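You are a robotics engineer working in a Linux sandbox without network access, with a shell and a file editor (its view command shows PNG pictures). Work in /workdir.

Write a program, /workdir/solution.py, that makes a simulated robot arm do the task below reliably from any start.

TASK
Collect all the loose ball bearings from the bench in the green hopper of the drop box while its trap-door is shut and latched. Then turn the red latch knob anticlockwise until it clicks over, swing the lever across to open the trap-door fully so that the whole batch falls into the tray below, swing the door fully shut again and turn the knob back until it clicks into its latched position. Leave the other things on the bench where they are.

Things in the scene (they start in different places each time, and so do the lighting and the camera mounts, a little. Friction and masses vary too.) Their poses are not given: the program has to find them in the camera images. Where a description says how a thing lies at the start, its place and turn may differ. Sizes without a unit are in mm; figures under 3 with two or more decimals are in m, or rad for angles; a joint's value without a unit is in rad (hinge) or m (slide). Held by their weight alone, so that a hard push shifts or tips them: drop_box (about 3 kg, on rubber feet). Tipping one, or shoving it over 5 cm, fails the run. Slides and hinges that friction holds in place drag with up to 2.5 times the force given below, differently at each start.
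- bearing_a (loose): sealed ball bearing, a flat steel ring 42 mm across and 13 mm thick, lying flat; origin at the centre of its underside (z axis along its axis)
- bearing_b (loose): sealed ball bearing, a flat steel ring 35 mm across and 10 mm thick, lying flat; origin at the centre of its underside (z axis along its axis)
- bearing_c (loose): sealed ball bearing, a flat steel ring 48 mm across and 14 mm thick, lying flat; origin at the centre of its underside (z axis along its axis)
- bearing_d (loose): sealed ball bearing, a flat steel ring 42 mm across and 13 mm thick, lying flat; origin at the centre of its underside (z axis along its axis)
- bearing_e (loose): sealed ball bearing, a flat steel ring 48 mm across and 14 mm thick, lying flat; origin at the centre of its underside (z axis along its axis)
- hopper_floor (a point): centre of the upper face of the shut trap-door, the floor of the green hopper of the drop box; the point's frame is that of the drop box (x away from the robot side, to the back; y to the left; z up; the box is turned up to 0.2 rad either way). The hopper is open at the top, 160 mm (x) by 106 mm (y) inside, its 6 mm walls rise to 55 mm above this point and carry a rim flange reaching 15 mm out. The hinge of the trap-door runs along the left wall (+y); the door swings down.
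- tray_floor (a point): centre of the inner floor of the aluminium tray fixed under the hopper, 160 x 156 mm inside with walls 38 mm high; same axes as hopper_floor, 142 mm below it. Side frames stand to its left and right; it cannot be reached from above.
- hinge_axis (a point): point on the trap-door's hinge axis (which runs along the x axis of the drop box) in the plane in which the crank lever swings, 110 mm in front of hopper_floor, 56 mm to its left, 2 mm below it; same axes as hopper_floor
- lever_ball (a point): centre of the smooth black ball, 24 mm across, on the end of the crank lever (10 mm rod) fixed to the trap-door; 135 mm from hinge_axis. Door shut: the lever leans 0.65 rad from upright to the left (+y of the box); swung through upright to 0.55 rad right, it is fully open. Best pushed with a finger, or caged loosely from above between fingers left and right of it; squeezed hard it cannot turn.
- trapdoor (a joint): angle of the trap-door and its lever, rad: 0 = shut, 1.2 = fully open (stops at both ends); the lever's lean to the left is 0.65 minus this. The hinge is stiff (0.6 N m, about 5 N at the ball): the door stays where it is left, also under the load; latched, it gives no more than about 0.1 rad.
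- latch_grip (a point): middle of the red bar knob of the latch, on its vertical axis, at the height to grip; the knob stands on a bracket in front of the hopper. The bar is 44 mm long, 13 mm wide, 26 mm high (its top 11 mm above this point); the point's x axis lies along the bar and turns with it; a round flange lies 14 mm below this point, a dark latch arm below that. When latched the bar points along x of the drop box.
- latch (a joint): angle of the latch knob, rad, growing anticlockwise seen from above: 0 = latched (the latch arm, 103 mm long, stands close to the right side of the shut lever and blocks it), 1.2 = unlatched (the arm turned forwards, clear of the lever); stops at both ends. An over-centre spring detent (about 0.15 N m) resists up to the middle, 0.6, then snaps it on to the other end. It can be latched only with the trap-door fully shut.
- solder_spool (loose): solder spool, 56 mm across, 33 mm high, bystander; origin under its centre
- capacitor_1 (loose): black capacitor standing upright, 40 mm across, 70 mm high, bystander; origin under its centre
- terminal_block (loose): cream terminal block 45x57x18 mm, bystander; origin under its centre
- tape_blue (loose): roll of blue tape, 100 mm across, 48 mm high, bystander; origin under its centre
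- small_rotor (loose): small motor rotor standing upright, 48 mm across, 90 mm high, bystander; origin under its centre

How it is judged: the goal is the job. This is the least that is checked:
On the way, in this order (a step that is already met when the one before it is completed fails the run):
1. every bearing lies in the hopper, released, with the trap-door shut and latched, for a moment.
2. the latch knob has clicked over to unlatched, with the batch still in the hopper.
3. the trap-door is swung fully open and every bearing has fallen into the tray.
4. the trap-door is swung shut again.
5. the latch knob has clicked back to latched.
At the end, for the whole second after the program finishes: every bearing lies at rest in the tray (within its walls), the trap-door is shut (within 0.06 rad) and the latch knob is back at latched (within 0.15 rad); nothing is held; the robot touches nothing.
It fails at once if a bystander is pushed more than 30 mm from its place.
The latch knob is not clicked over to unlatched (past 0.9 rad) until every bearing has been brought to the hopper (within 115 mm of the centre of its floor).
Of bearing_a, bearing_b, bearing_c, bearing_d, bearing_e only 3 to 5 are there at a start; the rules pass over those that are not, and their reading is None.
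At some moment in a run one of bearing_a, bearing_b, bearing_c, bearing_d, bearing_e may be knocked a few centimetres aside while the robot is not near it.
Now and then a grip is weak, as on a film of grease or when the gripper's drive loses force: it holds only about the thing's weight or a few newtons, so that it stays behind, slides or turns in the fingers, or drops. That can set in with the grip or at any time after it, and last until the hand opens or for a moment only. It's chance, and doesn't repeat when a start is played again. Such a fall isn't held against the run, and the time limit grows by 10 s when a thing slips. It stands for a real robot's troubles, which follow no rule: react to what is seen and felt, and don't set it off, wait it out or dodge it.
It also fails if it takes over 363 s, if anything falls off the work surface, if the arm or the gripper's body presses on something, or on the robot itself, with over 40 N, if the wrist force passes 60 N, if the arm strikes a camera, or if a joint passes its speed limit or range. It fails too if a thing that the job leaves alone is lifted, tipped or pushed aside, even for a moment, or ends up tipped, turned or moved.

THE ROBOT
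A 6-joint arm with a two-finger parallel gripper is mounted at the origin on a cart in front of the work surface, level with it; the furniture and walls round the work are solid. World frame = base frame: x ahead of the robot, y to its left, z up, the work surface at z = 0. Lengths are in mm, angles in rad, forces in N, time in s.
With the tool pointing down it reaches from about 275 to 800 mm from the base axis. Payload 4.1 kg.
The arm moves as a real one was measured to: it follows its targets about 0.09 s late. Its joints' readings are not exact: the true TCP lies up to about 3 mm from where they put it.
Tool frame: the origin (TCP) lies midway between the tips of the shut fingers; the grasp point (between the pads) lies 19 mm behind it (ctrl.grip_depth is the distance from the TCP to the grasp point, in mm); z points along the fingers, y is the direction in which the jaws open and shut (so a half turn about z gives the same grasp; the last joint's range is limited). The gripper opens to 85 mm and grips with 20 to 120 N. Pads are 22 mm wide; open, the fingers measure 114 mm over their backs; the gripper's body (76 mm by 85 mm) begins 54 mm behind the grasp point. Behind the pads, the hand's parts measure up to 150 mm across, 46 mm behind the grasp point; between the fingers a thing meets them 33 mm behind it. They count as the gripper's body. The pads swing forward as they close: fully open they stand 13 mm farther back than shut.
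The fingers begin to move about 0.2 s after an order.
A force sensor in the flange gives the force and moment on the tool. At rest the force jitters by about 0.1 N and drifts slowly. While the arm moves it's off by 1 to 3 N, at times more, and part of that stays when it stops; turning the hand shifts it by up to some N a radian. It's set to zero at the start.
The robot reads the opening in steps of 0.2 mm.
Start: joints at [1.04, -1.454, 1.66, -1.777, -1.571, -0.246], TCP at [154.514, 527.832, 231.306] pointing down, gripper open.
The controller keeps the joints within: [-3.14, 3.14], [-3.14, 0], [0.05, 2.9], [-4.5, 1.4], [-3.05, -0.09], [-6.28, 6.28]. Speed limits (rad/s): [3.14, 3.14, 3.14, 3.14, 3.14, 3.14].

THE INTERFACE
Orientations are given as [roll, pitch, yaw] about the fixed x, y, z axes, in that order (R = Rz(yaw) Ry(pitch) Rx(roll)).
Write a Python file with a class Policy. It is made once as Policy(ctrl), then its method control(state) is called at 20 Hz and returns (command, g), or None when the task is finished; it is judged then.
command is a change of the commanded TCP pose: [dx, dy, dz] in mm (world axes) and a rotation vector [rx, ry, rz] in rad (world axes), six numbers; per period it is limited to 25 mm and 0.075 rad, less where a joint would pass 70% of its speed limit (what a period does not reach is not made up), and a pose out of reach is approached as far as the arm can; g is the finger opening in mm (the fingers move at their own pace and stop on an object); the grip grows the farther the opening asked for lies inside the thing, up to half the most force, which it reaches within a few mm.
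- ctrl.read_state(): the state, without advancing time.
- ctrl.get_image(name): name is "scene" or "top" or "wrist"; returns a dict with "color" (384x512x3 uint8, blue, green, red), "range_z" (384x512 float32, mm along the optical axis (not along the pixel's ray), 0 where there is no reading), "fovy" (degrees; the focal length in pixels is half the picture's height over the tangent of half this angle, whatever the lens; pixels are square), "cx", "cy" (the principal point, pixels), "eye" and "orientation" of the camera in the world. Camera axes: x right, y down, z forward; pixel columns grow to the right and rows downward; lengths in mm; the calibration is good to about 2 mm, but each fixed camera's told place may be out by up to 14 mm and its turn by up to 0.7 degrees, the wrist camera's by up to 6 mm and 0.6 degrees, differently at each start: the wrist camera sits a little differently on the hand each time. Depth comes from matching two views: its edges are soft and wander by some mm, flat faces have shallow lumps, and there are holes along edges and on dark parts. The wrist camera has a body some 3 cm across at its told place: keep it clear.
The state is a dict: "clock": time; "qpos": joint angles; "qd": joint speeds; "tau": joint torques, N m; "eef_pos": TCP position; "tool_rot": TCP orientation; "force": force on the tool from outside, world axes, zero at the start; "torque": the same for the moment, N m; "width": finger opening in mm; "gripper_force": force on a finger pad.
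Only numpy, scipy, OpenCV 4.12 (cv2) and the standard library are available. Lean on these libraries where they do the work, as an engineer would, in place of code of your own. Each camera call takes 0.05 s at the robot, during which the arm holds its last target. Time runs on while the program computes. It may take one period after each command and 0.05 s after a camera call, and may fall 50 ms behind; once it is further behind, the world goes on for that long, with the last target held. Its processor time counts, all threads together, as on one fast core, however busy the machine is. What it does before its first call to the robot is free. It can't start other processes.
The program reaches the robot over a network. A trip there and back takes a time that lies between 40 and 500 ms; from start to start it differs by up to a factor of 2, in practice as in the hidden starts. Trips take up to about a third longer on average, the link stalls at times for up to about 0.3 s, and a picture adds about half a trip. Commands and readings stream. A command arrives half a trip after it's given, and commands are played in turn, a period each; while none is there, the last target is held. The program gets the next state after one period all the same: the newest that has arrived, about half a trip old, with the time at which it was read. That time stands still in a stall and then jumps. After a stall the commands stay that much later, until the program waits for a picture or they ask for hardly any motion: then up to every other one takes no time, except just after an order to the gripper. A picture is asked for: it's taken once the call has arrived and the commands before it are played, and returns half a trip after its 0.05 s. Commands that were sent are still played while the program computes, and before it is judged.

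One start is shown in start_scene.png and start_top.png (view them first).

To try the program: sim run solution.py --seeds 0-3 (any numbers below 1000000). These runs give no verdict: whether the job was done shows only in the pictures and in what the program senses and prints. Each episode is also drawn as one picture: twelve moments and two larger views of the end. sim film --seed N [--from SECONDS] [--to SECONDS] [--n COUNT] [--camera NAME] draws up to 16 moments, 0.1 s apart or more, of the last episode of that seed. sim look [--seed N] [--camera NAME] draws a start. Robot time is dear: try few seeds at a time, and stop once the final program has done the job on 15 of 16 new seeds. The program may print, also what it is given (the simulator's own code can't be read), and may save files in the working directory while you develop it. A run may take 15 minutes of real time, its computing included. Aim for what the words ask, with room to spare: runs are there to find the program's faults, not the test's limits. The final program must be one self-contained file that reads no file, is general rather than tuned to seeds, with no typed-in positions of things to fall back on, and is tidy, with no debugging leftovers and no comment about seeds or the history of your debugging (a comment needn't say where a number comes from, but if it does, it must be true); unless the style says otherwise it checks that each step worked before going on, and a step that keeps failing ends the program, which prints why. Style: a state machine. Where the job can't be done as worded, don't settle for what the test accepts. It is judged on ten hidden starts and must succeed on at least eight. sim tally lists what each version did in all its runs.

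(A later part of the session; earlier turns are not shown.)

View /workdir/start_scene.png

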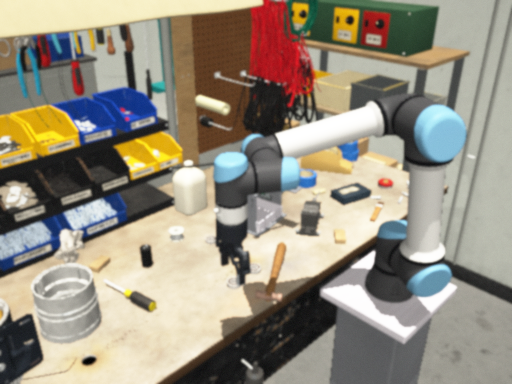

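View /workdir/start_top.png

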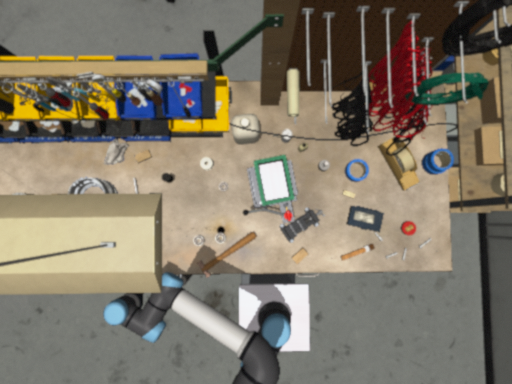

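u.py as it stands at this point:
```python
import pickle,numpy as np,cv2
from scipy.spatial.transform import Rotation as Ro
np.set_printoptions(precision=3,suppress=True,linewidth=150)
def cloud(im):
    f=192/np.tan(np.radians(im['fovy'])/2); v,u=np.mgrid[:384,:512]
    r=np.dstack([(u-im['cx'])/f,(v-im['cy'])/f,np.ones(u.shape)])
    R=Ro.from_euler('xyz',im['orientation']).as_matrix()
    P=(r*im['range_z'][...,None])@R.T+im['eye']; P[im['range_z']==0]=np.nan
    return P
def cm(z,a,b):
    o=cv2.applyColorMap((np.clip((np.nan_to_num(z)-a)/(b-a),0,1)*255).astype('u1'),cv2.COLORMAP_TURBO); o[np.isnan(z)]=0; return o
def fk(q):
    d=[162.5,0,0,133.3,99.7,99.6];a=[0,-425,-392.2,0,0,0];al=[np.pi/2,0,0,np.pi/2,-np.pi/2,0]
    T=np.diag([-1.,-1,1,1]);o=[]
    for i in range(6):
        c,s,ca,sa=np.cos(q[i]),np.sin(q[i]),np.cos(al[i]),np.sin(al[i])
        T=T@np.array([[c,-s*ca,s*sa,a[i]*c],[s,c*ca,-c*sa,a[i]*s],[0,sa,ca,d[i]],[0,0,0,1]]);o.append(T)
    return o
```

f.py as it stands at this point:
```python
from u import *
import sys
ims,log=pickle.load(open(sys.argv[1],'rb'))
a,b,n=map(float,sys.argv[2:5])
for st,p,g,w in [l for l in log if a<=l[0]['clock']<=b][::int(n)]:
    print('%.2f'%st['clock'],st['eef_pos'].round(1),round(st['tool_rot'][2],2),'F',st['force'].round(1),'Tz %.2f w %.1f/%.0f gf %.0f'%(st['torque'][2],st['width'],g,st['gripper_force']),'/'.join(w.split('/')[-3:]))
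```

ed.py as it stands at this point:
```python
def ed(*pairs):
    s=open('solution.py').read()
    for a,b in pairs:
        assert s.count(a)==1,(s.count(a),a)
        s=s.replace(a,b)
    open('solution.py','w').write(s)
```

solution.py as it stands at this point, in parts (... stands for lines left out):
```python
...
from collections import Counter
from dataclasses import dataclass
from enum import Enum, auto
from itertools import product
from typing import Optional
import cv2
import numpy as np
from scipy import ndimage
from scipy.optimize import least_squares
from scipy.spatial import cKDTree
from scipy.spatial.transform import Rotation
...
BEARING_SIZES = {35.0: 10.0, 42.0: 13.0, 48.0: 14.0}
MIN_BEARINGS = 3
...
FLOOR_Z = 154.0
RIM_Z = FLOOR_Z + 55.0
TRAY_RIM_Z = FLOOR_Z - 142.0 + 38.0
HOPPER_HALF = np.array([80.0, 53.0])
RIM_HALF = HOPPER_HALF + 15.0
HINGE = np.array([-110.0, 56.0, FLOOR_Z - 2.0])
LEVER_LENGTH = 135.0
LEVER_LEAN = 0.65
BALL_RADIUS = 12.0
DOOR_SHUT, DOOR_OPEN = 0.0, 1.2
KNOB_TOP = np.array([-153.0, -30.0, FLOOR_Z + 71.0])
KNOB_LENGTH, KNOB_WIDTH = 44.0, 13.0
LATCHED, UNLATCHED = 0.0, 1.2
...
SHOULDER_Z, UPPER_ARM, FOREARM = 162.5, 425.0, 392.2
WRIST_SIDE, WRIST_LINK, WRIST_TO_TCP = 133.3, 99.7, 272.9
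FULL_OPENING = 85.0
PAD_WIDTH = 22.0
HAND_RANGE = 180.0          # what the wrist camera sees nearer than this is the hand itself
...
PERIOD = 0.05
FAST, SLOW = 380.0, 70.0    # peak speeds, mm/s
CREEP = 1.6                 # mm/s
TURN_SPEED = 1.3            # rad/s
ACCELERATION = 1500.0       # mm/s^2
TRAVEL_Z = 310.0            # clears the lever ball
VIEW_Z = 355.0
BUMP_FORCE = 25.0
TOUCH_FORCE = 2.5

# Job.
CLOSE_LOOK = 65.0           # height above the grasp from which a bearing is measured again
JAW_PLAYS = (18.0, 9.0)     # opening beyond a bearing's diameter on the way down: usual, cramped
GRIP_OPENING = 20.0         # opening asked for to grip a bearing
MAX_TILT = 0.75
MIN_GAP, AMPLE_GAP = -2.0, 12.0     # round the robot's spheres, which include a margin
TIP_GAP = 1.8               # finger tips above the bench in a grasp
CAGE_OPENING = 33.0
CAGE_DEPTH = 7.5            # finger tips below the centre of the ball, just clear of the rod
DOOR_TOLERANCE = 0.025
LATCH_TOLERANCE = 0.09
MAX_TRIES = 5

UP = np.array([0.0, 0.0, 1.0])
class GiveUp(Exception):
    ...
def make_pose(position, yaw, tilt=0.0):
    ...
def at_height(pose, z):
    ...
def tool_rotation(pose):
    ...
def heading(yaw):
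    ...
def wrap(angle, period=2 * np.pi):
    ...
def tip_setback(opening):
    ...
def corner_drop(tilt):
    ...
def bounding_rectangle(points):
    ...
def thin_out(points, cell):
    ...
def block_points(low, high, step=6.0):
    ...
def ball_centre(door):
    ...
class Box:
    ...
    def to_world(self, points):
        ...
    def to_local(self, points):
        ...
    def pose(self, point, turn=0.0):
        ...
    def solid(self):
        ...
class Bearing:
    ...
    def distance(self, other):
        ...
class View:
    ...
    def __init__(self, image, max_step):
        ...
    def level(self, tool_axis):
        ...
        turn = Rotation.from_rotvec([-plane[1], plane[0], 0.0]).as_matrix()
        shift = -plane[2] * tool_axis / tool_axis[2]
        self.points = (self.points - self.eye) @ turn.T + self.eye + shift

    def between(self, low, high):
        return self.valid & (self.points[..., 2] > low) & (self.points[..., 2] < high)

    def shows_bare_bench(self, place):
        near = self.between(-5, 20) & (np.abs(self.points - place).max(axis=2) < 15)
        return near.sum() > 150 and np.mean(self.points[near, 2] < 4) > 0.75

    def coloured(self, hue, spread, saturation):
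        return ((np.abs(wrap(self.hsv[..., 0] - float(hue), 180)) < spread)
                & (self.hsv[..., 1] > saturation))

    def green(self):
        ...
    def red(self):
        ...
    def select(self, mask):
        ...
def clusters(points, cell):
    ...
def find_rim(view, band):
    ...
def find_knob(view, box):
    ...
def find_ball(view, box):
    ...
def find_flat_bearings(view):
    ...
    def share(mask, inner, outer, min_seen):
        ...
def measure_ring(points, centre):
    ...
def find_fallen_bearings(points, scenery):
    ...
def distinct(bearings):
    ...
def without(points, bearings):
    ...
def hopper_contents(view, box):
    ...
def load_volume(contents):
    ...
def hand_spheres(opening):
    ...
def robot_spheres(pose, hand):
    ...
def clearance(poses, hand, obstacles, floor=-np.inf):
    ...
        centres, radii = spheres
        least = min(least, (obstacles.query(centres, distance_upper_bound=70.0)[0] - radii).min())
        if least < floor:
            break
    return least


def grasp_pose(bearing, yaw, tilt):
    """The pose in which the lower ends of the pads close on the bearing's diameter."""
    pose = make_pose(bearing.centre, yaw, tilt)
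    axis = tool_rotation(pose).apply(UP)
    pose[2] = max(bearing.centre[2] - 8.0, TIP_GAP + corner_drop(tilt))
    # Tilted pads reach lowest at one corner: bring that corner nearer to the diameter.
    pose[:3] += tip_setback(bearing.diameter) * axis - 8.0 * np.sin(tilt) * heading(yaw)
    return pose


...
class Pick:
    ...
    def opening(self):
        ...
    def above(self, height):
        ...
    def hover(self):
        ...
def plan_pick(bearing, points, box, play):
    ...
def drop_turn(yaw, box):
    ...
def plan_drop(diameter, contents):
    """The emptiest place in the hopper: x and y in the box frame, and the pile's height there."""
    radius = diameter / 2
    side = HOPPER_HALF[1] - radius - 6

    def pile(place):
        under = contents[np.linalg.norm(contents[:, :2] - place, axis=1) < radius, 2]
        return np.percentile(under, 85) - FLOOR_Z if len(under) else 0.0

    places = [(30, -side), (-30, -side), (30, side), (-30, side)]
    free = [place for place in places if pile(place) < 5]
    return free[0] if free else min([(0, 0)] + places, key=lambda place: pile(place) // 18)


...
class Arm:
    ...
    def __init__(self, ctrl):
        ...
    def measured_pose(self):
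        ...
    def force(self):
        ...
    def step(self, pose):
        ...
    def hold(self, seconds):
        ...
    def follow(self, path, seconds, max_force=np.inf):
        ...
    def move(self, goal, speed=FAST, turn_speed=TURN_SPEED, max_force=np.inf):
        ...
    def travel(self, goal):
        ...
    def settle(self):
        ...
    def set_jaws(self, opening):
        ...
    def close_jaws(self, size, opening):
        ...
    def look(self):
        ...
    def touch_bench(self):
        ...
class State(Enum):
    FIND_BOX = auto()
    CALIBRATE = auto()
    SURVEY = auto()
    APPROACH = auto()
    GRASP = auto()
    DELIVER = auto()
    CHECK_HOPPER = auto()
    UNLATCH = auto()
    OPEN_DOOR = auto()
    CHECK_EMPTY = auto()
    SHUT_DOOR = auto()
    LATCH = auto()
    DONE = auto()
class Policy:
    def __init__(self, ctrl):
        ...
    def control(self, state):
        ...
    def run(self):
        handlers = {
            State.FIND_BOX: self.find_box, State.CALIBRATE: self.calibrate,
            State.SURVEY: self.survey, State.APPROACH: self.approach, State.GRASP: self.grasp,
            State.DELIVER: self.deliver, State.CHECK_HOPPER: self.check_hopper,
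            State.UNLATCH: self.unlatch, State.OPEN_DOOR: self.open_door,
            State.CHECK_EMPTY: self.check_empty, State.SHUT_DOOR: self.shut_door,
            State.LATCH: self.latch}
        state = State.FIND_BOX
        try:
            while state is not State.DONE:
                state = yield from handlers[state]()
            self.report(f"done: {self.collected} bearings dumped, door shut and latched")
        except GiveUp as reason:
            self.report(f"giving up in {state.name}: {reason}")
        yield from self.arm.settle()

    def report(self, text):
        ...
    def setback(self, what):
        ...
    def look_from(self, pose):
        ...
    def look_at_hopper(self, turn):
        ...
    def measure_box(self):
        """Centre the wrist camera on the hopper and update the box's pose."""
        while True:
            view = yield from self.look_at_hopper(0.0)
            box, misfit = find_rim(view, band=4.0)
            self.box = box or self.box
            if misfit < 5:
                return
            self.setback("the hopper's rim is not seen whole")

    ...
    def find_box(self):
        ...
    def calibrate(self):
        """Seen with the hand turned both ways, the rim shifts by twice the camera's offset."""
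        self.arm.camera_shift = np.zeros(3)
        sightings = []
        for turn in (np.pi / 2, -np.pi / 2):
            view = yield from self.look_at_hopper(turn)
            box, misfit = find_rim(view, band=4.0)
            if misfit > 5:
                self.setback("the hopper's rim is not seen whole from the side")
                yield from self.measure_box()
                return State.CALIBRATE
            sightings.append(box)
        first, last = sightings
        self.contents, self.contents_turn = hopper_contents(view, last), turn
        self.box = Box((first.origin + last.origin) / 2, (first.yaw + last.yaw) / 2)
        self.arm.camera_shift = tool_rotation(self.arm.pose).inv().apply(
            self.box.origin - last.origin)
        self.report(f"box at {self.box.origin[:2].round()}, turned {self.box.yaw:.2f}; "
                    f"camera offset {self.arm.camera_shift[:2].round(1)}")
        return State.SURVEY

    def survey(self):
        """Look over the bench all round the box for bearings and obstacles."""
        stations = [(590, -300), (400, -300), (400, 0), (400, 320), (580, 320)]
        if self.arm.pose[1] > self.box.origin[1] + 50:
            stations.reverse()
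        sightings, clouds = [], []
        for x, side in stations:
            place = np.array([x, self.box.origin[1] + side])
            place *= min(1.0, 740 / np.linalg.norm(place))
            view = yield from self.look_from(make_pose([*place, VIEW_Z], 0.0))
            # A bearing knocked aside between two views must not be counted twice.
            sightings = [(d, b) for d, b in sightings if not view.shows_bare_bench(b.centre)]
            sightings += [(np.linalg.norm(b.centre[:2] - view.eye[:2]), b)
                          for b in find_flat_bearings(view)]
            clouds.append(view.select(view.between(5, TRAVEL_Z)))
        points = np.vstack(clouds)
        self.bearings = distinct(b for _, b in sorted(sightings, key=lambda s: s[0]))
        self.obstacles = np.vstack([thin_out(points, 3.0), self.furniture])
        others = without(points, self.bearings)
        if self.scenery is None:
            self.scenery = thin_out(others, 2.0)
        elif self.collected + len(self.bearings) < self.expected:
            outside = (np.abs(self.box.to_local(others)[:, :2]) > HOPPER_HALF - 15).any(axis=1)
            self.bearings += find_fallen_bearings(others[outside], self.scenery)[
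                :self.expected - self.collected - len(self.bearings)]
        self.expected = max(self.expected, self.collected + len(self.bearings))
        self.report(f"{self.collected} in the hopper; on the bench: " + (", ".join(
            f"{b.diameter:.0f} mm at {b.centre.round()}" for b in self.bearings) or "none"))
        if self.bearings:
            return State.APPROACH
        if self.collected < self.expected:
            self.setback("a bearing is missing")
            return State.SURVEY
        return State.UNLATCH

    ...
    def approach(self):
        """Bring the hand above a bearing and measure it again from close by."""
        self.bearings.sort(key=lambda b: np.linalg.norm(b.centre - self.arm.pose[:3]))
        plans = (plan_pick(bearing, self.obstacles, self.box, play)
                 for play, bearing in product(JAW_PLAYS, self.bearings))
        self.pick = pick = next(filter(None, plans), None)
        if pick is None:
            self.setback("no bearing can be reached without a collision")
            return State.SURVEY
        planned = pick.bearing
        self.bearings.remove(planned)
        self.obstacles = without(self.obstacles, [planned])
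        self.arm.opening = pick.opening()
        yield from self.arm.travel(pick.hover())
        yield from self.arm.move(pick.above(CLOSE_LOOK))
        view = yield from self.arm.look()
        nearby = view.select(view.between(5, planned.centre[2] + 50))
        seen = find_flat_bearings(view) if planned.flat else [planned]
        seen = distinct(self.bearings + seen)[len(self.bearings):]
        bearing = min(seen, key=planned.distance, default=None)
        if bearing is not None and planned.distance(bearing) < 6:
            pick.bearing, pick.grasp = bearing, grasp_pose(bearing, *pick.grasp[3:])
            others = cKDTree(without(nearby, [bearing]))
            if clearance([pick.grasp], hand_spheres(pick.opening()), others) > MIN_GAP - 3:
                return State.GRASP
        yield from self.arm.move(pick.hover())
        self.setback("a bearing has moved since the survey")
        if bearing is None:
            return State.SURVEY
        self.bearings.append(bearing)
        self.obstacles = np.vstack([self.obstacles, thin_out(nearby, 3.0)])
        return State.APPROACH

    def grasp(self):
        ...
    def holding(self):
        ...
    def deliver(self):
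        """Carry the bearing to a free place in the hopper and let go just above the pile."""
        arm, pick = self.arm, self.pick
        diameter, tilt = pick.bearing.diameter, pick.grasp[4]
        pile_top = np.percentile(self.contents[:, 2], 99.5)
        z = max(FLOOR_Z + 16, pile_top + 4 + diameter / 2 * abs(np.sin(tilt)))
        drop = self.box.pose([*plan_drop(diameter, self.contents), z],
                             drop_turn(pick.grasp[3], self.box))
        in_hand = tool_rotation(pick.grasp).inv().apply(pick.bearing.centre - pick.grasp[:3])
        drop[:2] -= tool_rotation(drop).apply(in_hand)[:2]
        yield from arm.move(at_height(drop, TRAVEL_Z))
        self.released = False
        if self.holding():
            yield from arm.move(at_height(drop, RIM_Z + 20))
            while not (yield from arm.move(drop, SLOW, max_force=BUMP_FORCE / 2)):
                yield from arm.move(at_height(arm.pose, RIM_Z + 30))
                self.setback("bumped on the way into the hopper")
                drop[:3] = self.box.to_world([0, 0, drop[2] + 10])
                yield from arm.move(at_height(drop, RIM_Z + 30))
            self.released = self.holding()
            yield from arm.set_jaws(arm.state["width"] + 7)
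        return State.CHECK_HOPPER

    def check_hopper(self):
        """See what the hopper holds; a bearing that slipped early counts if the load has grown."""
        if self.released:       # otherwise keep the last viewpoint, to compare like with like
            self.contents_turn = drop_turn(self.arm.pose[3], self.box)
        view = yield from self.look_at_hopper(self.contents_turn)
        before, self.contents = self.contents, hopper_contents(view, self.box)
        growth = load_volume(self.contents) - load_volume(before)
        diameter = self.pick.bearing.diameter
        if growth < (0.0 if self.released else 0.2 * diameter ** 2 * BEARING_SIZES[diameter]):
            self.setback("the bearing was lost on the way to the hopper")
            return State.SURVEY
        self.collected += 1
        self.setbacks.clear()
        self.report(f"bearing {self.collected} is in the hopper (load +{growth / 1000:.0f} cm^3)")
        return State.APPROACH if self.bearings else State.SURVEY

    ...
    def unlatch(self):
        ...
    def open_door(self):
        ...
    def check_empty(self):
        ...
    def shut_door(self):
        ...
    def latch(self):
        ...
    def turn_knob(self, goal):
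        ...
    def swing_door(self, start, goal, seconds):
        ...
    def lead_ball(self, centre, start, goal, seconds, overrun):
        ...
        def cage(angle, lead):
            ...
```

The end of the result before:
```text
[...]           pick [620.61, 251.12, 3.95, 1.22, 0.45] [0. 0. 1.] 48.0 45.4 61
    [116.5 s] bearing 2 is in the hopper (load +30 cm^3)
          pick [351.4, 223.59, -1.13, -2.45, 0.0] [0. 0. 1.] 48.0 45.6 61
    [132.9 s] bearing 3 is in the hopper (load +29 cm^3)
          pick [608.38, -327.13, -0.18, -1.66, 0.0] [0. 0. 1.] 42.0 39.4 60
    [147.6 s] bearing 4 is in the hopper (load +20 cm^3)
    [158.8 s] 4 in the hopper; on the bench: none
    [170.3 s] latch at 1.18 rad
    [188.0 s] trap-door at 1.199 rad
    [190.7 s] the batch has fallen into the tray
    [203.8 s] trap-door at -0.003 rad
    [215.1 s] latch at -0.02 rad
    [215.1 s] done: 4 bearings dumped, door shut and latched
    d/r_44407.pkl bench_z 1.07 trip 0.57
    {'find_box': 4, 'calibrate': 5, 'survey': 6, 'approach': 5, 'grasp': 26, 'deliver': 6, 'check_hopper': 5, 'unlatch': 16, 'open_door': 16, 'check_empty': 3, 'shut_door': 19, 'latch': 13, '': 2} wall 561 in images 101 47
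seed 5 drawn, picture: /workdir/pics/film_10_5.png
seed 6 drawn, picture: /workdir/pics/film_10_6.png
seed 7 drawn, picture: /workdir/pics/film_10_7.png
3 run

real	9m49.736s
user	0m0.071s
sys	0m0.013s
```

```bash
cd /workdir; python3 - <<'E'
from u import *
L=[]
for fn in('d/r_42552.pkl','d/r_42976.pkl'):
  ims,log=pickle.load(open(fn,'rb'))
  for i in [i for i in ims if i['where'].split('/')[0] in('check_hopper',) or (i['where'].startswith('appr') and 45<i['st']['clock']<60 and '552' in fn)]+ims[-5:]:
    a=cv2.resize(i['color'],(384,288));cv2.putText(a,'%s %.0f'%(i['where'].split('/')[0],i['st']['clock']),(4,280),0,.5,(0,255,255));L.append(a)
L+=[L[0]*0]*(-len(L)%5)
cv2.imwrite('m.png',np.vstack([np.hstack(L[i:i+5]) for i in range(0,len(L),5)]))
E
python3 f.py d/r_42552.pkl 141 145 3; sim film --seed 6 --from 34.4 --to 37.4 --n 16 --camera top;sim film --seed 5 --from 75.7 --to 78.7 --n 16 --camera top
```

View /workdir/m.png

```text
141.01 [608.7 148.4 310.9] 1.46 F [ 1.7 -0.2 -0.8] Tz -0.01 w 32.0/20 gf 59 deliver/move/follow
141.12 [600.  138.5 311. ] 1.47 F [-0.7 -0.2 -0.4] Tz -0.03 w 32.0/20 gf 59 deliver/move/follow
141.32 [587.8 124.7 311. ] 1.48 F [-1.  -0.3 -0.6] Tz 0.00 w 32.0/20 gf 59 deliver/move/follow
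141.47 [584.4 120.7 310.7] 1.49 F [-1.  -0.8 -0.5] Tz -0.00 w 32.0/20 gf 59 deliver/move/follow
141.60 [584.4 120.7 300.7] 1.49 F [-0.7 -0.6  1.1] Tz 0.01 w 32.0/20 gf 59 deliver/move/follow
141.75 [584.3 120.8 274.5] 1.49 F [-0.6 -0.9 -0.4] Tz 0.02 w 32.0/20 gf 59 deliver/move/follow
141.90 [584.1 120.8 246.2] 1.49 F [-0.7 -0.1 -0.6] Tz 0.02 w 32.0/20 gf 59 deliver/move/follow
142.06 [583.9 120.9 230.6] 1.49 F [ 0.6 -0.3 -1.4] Tz 0.01 w 32.0/20 gf 59 deliver/move/follow
142.20 [584.2 120.9 227.7] 1.49 F [-0.1 -0.5 -0.4] Tz 0.01 w 32.0/20 gf 59 deliver/move/follow
142.37 [584.2 120.8 220.5] 1.49 F [ 0.4 -0.6 -0.2] Tz 0.02 w 32.0/20 gf 59 deliver/move/follow
142.52 [584.5 120.6 211.5] 1.49 F [ 1.4 -2.2  0.8] Tz 0.01 w 32.0/20 gf 62 deliver/move/follow
142.65 [584.6 120.4 202.5] 1.49 F [ 4.  -5.8  6.1] Tz 0.14 w 32.0/20 gf 65 deliver/move/follow
142.80 [585.9 119.9 195.1] 1.49 F [ 9.5 -8.1 33. ] Tz 0.11 w 31.8/39 gf 69 deliver/set_jaws
142.92 [587.  120.1 190.7] 1.49 F [13.2 -7.7 30.1] Tz 0.11 w 31.8/39 gf 76 deliver/set_jaws
143.12 [585.2 118.9 182.6] 1.49 F [ 10.9 -16.7  -3.6] Tz 0.43 w 31.8/39 gf 77 deliver/set_jaws
143.27 [584.7 119.1 181.7] 1.49 F [  4.9 -14.3  -6.4] Tz 0.42 w 33.1/39 gf 26 deliver/set_jaws
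143.42 [584.9 119.4 181.7] 1.49 F [  9.6 -11.7  -7.1] Tz 0.29 w 38.8/39 gf 8 travel/move/follow
143.54 [584.9 119.4 181.7] 1.49 F [ 10.1 -11.7  -7. ] Tz 0.30 w 38.8/39 gf 8 travel/move/follow
143.71 [584.8 119.4 181.8] 1.49 F [ 10.1 -11.9  -9.1] Tz 0.29 w 38.8/39 gf 7 travel/move/follow
143.84 [584.5 119.5 190. ] 1.49 F [  9.6 -11.1  -9.3] Tz 0.23 w 38.8/39 gf 7 travel/move/follow
143.99 [584.2 120.8 218.5] 1.49 F [-0.8 -0.5 -0.8] Tz -0.01 w 38.9/39 gf 0 travel/move/follow
144.17 [584.4 120.9 262.4] 1.49 F [-0.2 -0.2  0.1] Tz -0.00 w 38.9/85 gf 0 look_from/move/follow
144.26 [584.4 120.8 283.7] 1.49 F [ 0.  -0.9  0.6] Tz 0.02 w 38.9/85 gf 0 look_from/move/follow
144.47 [584.4 120.9 310.3] 1.49 F [ 0.6 -0.4  0.7] Tz 0.02 w 38.9/85 gf 0 look_from/move/follow
144.58 [585.2 118.7 312.9] 1.49 F [-0.1 -0.  -0.8] Tz 0.02 w 38.9/85 gf 0 look_from/move/follow
144.69 [589.8 109.4 320.9] 1.49 F [ 0.   0.5 -0.4] Tz -0.02 w 43.7/85 gf 0 look_at_hopper/look_from/set_jaws
144.89 [603.   82.7 343.7] 1.49 F [ 0.6 -0.8 -0.2] Tz 0.04 w 72.4/85 gf 0 look_at_hopper/look_from/set_jaws
picture: /workdir/pics/part_0_6.png
picture: /workdir/pics/part_1_5.png
```

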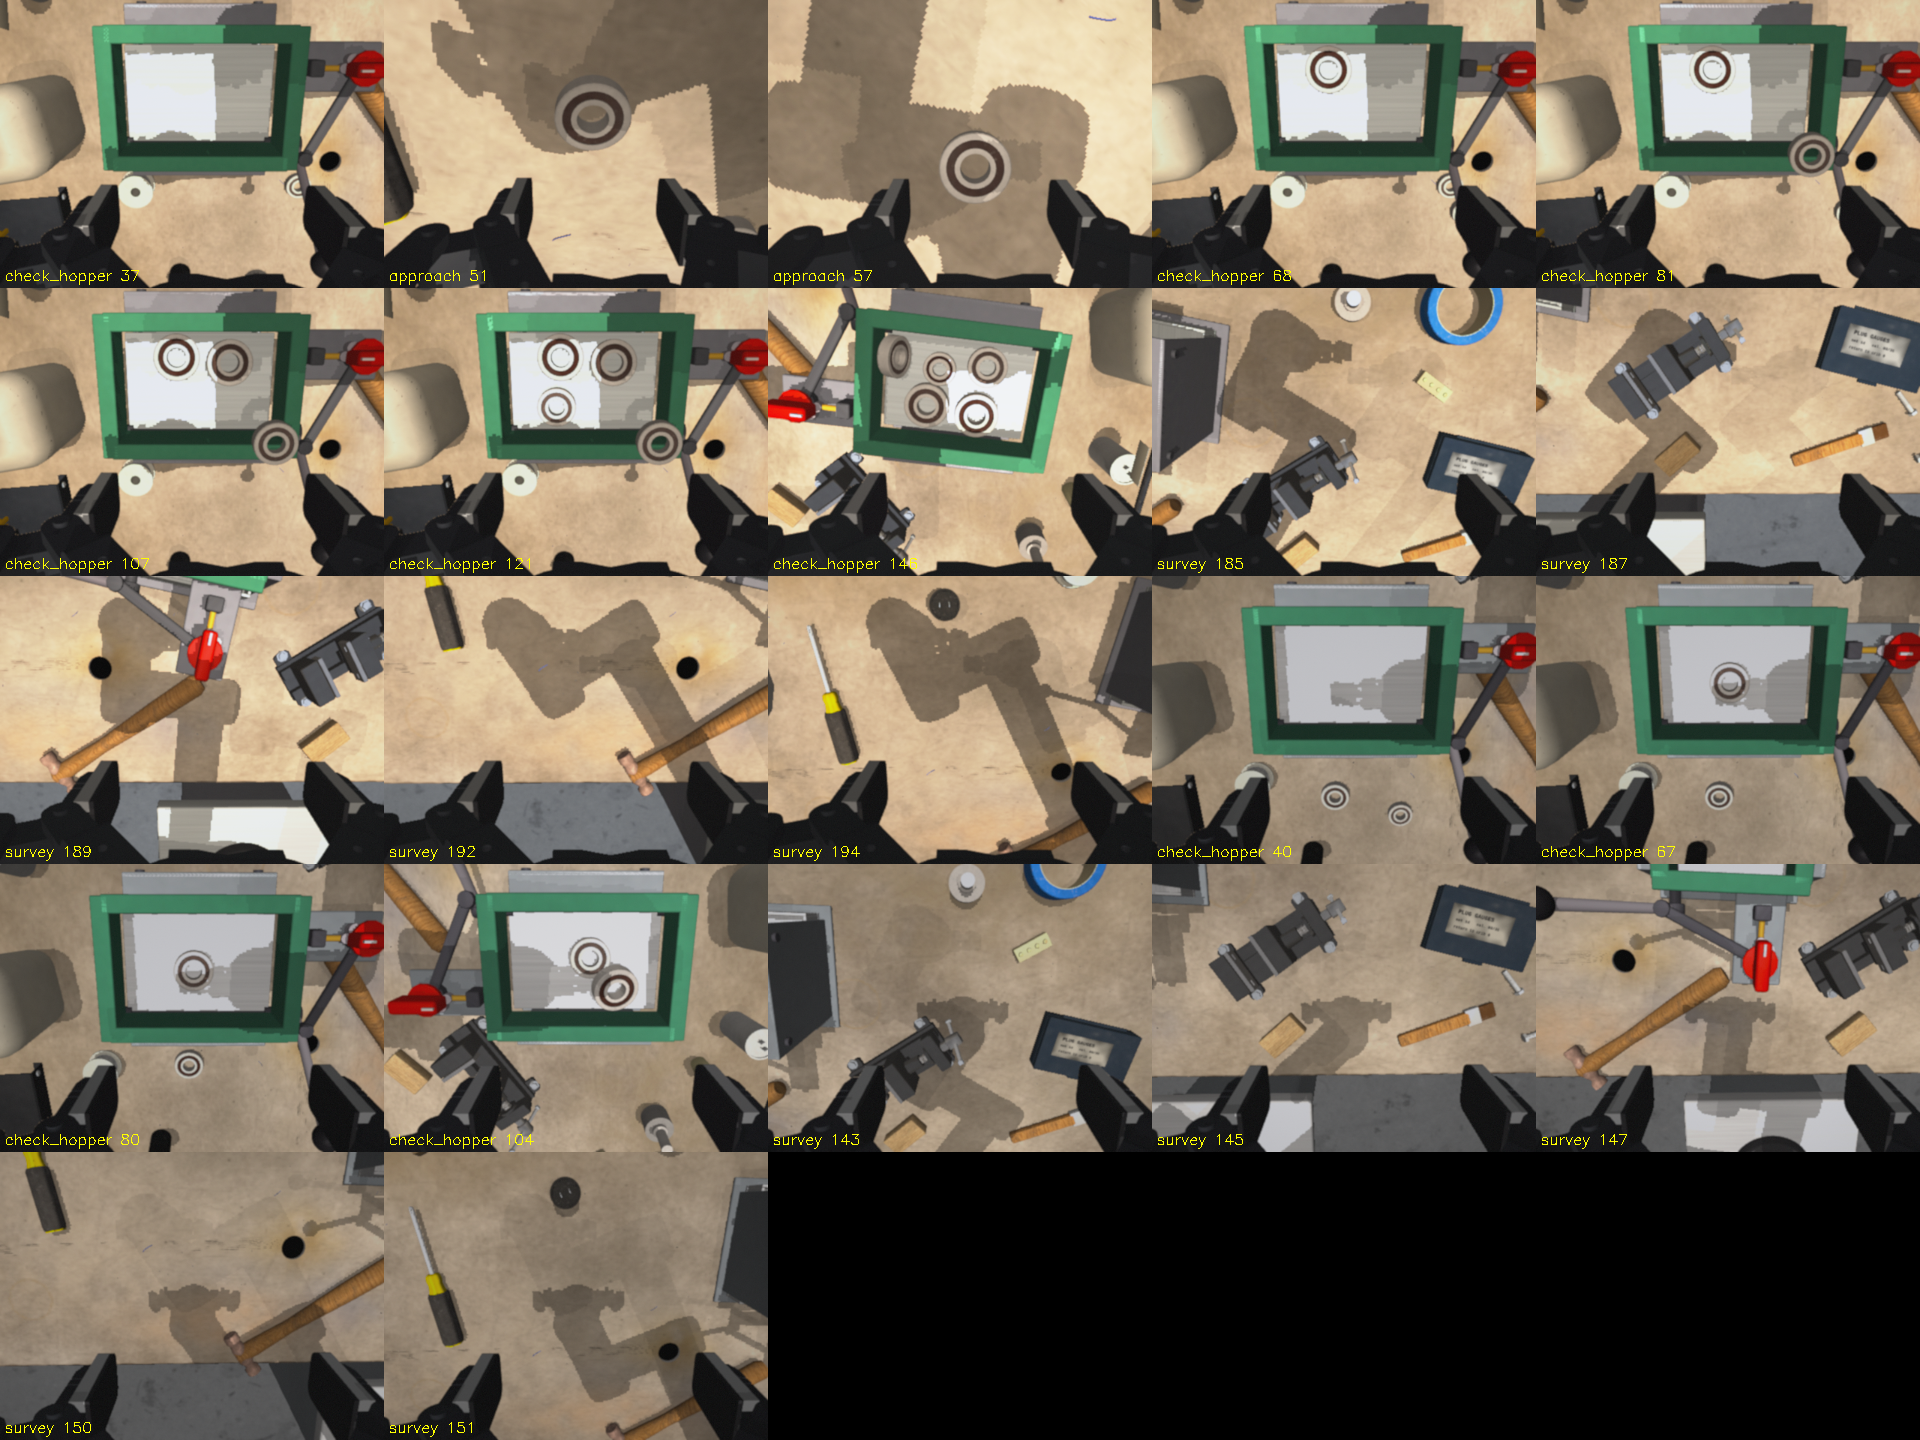

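```bash
cd /workdir; python3 - <<'E'
from ed import ed
s=open('solution.py').read()
a=s.index('    def survey(self)'); b=s.index('        self.expected = max(self.expected')
ed((s[a:b],'''    def survey(self):
        """Look over the box and the bench all round it for bearings and obstacles."""
        sightings, clouds = [], []
        for pose in survey_poses(self.box):
            view = yield from self.look_from(pose)
            # A bearing knocked aside between two views must not be counted twice.
            sightings = [(seen, b) for seen, b in sightings if not view.shows_bare_bench(b.centre)]
            sightings += [(view.coverage(b.centre), b) for b in find_flat_bearings(view)]
            clouds.append(view.select(view.between(5, TRAVEL_Z)))
        points = np.vstack(clouds)
        self.bearings = distinct(b for _, b in sorted(sightings, key=lambda s: -s[0]))
        self.obstacles = np.vstack([thin_out(points, 3.0), self.furniture])
        others = without(points, self.bearings)
        missing = self.expected - self.collected - len(self.bearings)
        if self.scenery is None:
            self.scenery = thin_out(others, 2.0)
        elif missing > 0:
            in_hopper = (np.abs(self.box.to_local(others)) < [*HOPPER_HALF + 3, RIM_Z]).all(axis=1)
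            self.bearings += find_fallen_bearings(others[~in_hopper], self.scenery)[:missing]
'''),
('''def grasp_pose(''','''def survey_poses(box):
    """A round of views, from over the box through the arm's workspace on either side of it."""
    poses = [box.pose([0, 0, VIEW_Z])]
    for x, side, tilt in ((570, -300, -0.2), (400, -300, 0), (400, 0, 0),
                          (400, 320, 0), (570, 320, -0.2)):
        poses.append(make_pose([x, box.origin[1] + side, VIEW_Z], 0.0, tilt))
    return poses


def grasp_pose('''),
('''    pose[2] = max(bearing.centre[2] - 8.0, TIP_GAP + corner_drop(tilt))
''','''    depth = BEARING_SIZES[bearing.diameter] / 2 if bearing.level_axis is None else 12.0
    pose[2] = max(bearing.centre[2] - depth, 0.0) + TIP_GAP + corner_drop(tilt)
'''),
('finger tips above the bench in a grasp','finger tips above what a bearing lies on'),
('''    def shows_bare_bench(self, place):
        near = self.between(-5, 20) & (np.abs(self.points - place).max(axis=2) < 15)
        return near.sum() > 150 and np.mean(self.points[near, 2] < 4) > 0.75
''','''    def around(self, place, reach):
        strip = self.points[self.valid & (np.abs(self.points[..., 0] - place[0]) < reach)]
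        return strip[np.abs(strip - place).max(axis=1) < reach]

    def coverage(self, place):
        """A measure of how much of a place's surroundings is seen."""
        return len(thin_out(self.around(place, 32) * [1, 1, 0], 3.0))

    def shows_bare_bench(self, place):
        near = self.around(place, 15)
        return len(near) > 150 and np.mean(near[:, 2] < 4) > 0.8
'''),
('''key=lambda b: np.linalg.norm(b.centre - self.arm.pose[:3]))''','''key=lambda b: (b.flat, np.linalg.norm(b.centre - self.arm.pose[:3])))'''),
('np.percentile(under, 85)','np.percentile(under, 94)'),
('''"""The emptiest place in the hopper: x and y in the box frame, and the pile's height there."""''','''"""The emptiest place in the hopper, as x and y in the box frame."""'''),
('''        before, self.contents = self.contents,''','''        box, misfit = find_rim(view, band=4.0)
        if misfit < 3:
            self.box = box
        before, self.contents = self.contents,'''),
('arm.move(drop, SLOW, max','arm.move(drop, 0.7 * SLOW, max'),
('if growth < (0.0 if self.released else 0.2 * diameter ** 2 * BEARING_SIZES[diameter]):','if not self.released and growth < 0.2 * diameter ** 2 * BEARING_SIZES[diameter]:'),
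('''"""See what the hopper holds; a bearing that slipped early counts if the load has grown."""''','''"""A bearing counts if it was felt until let go in the hopper, or if the load has grown."""'''),
)
E
python3 - <<'E'
from u import *
import glob
for fn in glob.glob('d/r_*.pkl'):
  ims,log=pickle.load(open(fn,'rb'));im=ims[-1];R=Ro.from_euler('xyz',im['st']['tool_rot'])
  print(fn,im['fovy'],R.inv().apply(im['eye']-im['st']['eef_pos']),(R.inv()*Ro.from_euler('xyz',im['orientation'])).as_matrix()[:,2])
E
python3 mk.py drop.py; cp dbg.py droptest.py; time sim run droptest.py --seeds 5-6
```

```text
d/r_42976.pkl 48.72426169305796 [  72.055   -7.804 -142.382] [-0.286  0.     0.958]
d/r_44407.pkl 48.72426169305796 [  71.998   -7.8   -142.505] [-0.286  0.     0.958]
d/r_44476.pkl 48.72426169305796 [  71.998   -7.813 -142.496] [-0.286  0.     0.958]
d/r_43804.pkl 48.72426169305796 [  71.993   -7.817 -142.484] [-0.286  0.     0.958]
d/r_42552.pkl 48.72426169305796 [  72.109   -7.694 -142.129] [-0.286  0.     0.958]
d/r_44859.pkl 48.72426169305796 [  71.996   -7.819 -142.509] [-0.286  0.     0.958]
seed 5: ran (225.89 s, 10.95 s of it while the program computed)
  peaks (forces smoothed over 0.04 s; joint_speed as a share of its limit): {'wrist_N': 12.82, 'joint_speed': 0.48}
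  printed:
    [ 12.1 s] box at [611.  88.], turned -0.08; camera offset [-2.9 -1.2]
    [ 25.2 s] 0 in the hopper; on the bench: 35 mm at [603. 361.   5.], 42 mm at [ 620. -265.    6.], 42 mm at [455. 277.   6.], 48 mm at [417. 354.   7.], 48 mm at [530. 466.   7.]
          pick [601.69, 362.74, 4.01, -0.34, 0.3] [0. 0. 1.] 35.0 31.6 59
       FORCED DROP 150 [-19. 212. 310.] 35.9
    [ 39.0 s] the bearing was lost on the way to the hopper
    [ 52.2 s] 0 in the hopper; on the bench: 48 mm at [530. 466.   7.], 42 mm at [ 621. -266.    6.], 42 mm at [455. 276.   6.], 48 mm at [417. 355.   7.], 48 mm at [429. 327.   7.], 35 mm at [638. 213.   5.]
          pick [530.52, 464.67, 0.55, -1.65, -0.15] [0. 0. 1.] 48.0 45.6 61
       FORCED DROP 45 [-18. 111. 310.] 61.4
    [ 67.7 s] bearing 1 is in the hopper (load +15 cm^3)
          pick [636.81, 210.99, 5.6, 1.23, 0.45] [0. 0. 1.] 35.0 31.3 59
       FORCED DROP 100 [ 15. 123. 310.] 77.4
    [ 83.0 s] the bearing was lost on the way to the hopper
    [ 96.3 s] 1 in the hopper; on the bench: 35 mm at [647. 324.   5.], 42 mm at [ 621. -265.    6.], 42 mm at [456. 276.   6.], 48 mm at [429. 327.   7.]
          pick [646.16, 321.37, 2.37, -2.18, -0.15] [0. 0. 1.] 35.0 31.8 60
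    [112.0 s] bearing 2 is in the hopper (load +5 cm^3)
          pick [456.56, 276.06, 1.49, 1.75, 0.15] [0. 0. 1.] 42.0 39.3 60
    [128.5 s] bearing 3 is in the hopper (load +11 cm^3)
          pick [429.87, 326.65, -1.13, -1.66, 0.0] [0. 0. 1.] 48.0 45.6 61
    [144.9 s] bearing 4 is in the hopper (load +18 cm^3)
          pick [622.29, -266.51, -0.18, -1.65, 0.0] [0. 0. 1.] 42.0 39.4 60
    [159.4 s] bearing 5 is in the hopper (load +27 cm^3)
    [172.5 s] 5 in the hopper; on the bench: none
    [172.5 s] a bearing is missing
    [185.4 s] 5 in the hopper; on the bench: none
    [185.4 s] a bearing is missing
    [198.3 s] 5 in the hopper; on the bench: none
    [198.3 s] a bearing is missing
    [211.2 s] 5 in the hopper; on the bench: none
    [211.2 s] a bearing is missing
    [224.0 s] 5 in the hopper; on the bench: none
    [224.0 s] a bearing is missing
    [224.0 s] giving up in SURVEY: a bearing is missing (5 times)
    d/r_42552.pkl bench_z 0.97 trip 0.47
    {'find_box': 5, 'calibrate': 6, 'survey': 6, 'approach': 9, 'grasp': 21, 'deliver': 6, 'check_hopper': 6, '': 3} wall 615 in images 128 67
seed 6: ran (179.82 s, 10.14 s of it while the program computed)
  peaks (forces smoothed over 0.04 s; joint_speed as a share of its limit): {'wrist_N': 7.5, 'joint_speed': 0.57}
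  printed:
    [ 11.6 s] box at [582.  72.], turned -0.04; camera offset [ 1.2 -2. ]
    [ 24.8 s] 0 in the hopper; on the bench: 48 mm at [614. 298.   7.], 42 mm at [504. 342.   6.], 48 mm at [515. 431.   7.]
          pick [515.09, 428.65, 0.55, -1.61, -0.15] [0. 0. 1.] 48.0 45.6 61
       FORCED DROP 125 [-31. 183. 310.] 36.4
    [ 42.9 s] the bearing was lost on the way to the hopper
    [ 55.9 s] 0 in the hopper; on the bench: 42 mm at [501. 340.   6.], 48 mm at [615. 300.   7.]
          pick [506.5, 341.7, 3.16, -2.92, 0.3] [0. 0. 1.] 42.0 39.1 60
       FORCED DROP 30 [-14.  86. 310.] 66.5
    [ 72.8 s] bearing 1 is in the hopper (load +11 cm^3)
          pick [612.69, 298.81, 0.55, -2.92, -0.15] [0. 0. 1.] 48.0 45.6 61
       FORCED DROP 85 [  4. 144. 310.] 80.9
    [ 87.2 s] the bearing was lost on the way to the hopper
    [100.5 s] 1 in the hopper; on the bench: 48 mm at [617. 216.   7.]
          pick [614.29, 213.79, 2.25, 1.01, 0.3] [0. 0. 1.] 48.0 45.2 61
    [114.4 s] bearing 2 is in the hopper (load +17 cm^3)
    [127.3 s] 2 in the hopper; on the bench: none
    [127.3 s] a bearing is missing
    [140.0 s] 2 in the hopper; on the bench: none
    [140.0 s] a bearing is missing
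    [152.7 s] 2 in the hopper; on the bench: none
    [152.7 s] a bearing is missing
    [165.2 s] 2 in the hopper; on the bench: none
    [165.2 s] a bearing is missing
    [177.9 s] 2 in the hopper; on the bench: none
    [177.9 s] a bearing is missing
    [177.9 s] giving up in SURVEY: a bearing is missing (5 times)
    d/r_42976.pkl bench_z 1.19 trip 0.43
    {'find_box': 4, 'calibrate': 7, 'survey': 9, 'approach': 8, 'grasp': 15, 'deliver': 11, 'check_hopper': 8, '': 3} wall 470 in images 104 61
seed 5 drawn, picture: /workdir/pics/film_12_5.png
seed 6 drawn, picture: /workdir/pics/film_12_6.png
2 run

real	10m37.360s
user	0m0.050s
sys	0m0.013s
```

```bash
cd /workdir; python3 - <<'E'
from u import *
fn='d/r_42976.pkl'
ims,log=pickle.load(open(fn,'rb'))
S=[i for i in ims if i['where'].startswith('survey')]
L=[S[k]['color'] for k in(0,5,1,6,11,10)]
cv2.imwrite('m.png',np.vstack([np.hstack(L[i:i+3]) for i in (0,3)]))
E
sim film --seed 6 --from 36.7 --to 38.2 --n 12 --camera scene
```

View /workdir/m.png

```text
picture: /workdir/pics/part_2_6.png
```

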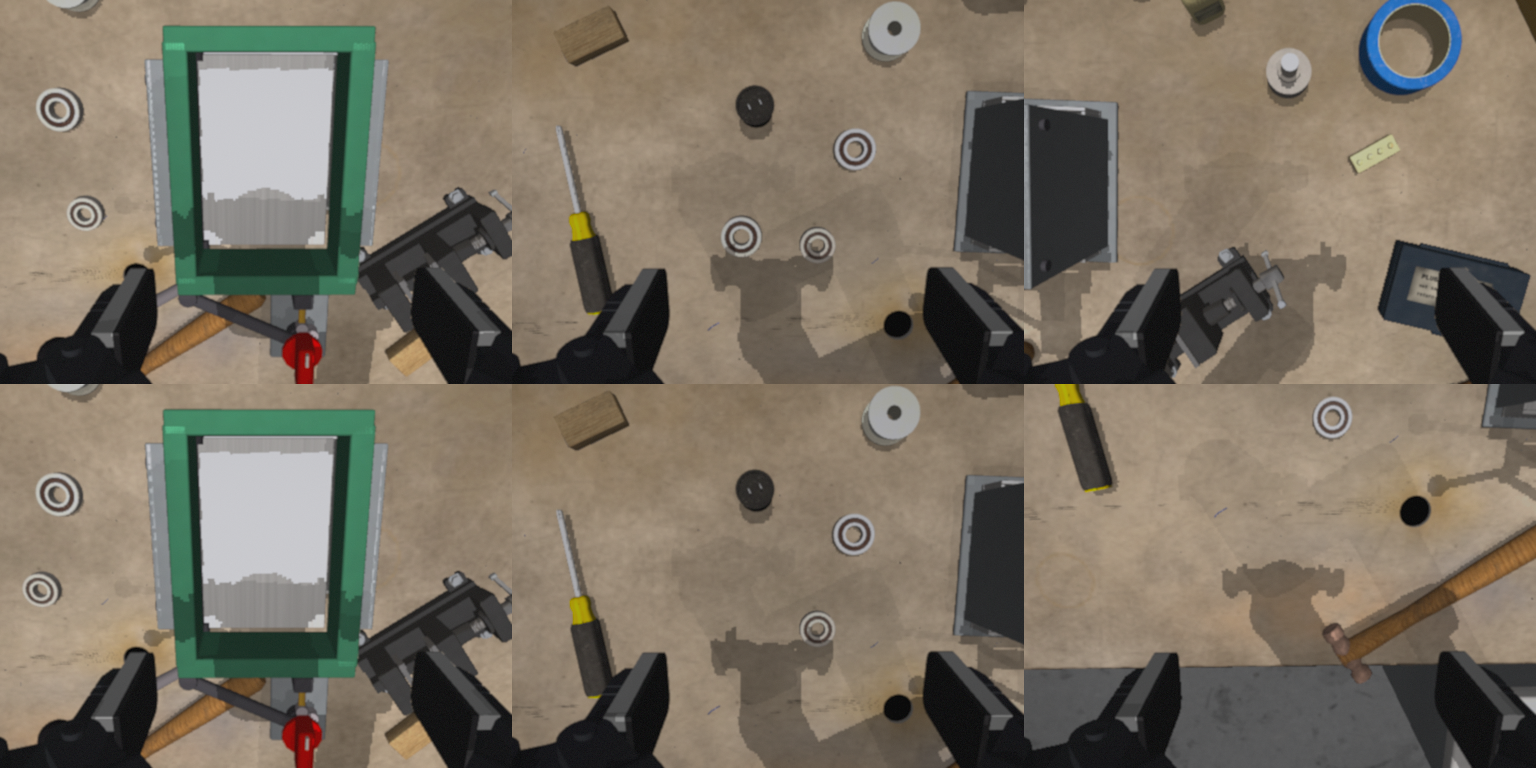

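View /workdir/pics/part_2_6.png

View /workdir/pics/film_12_6.png

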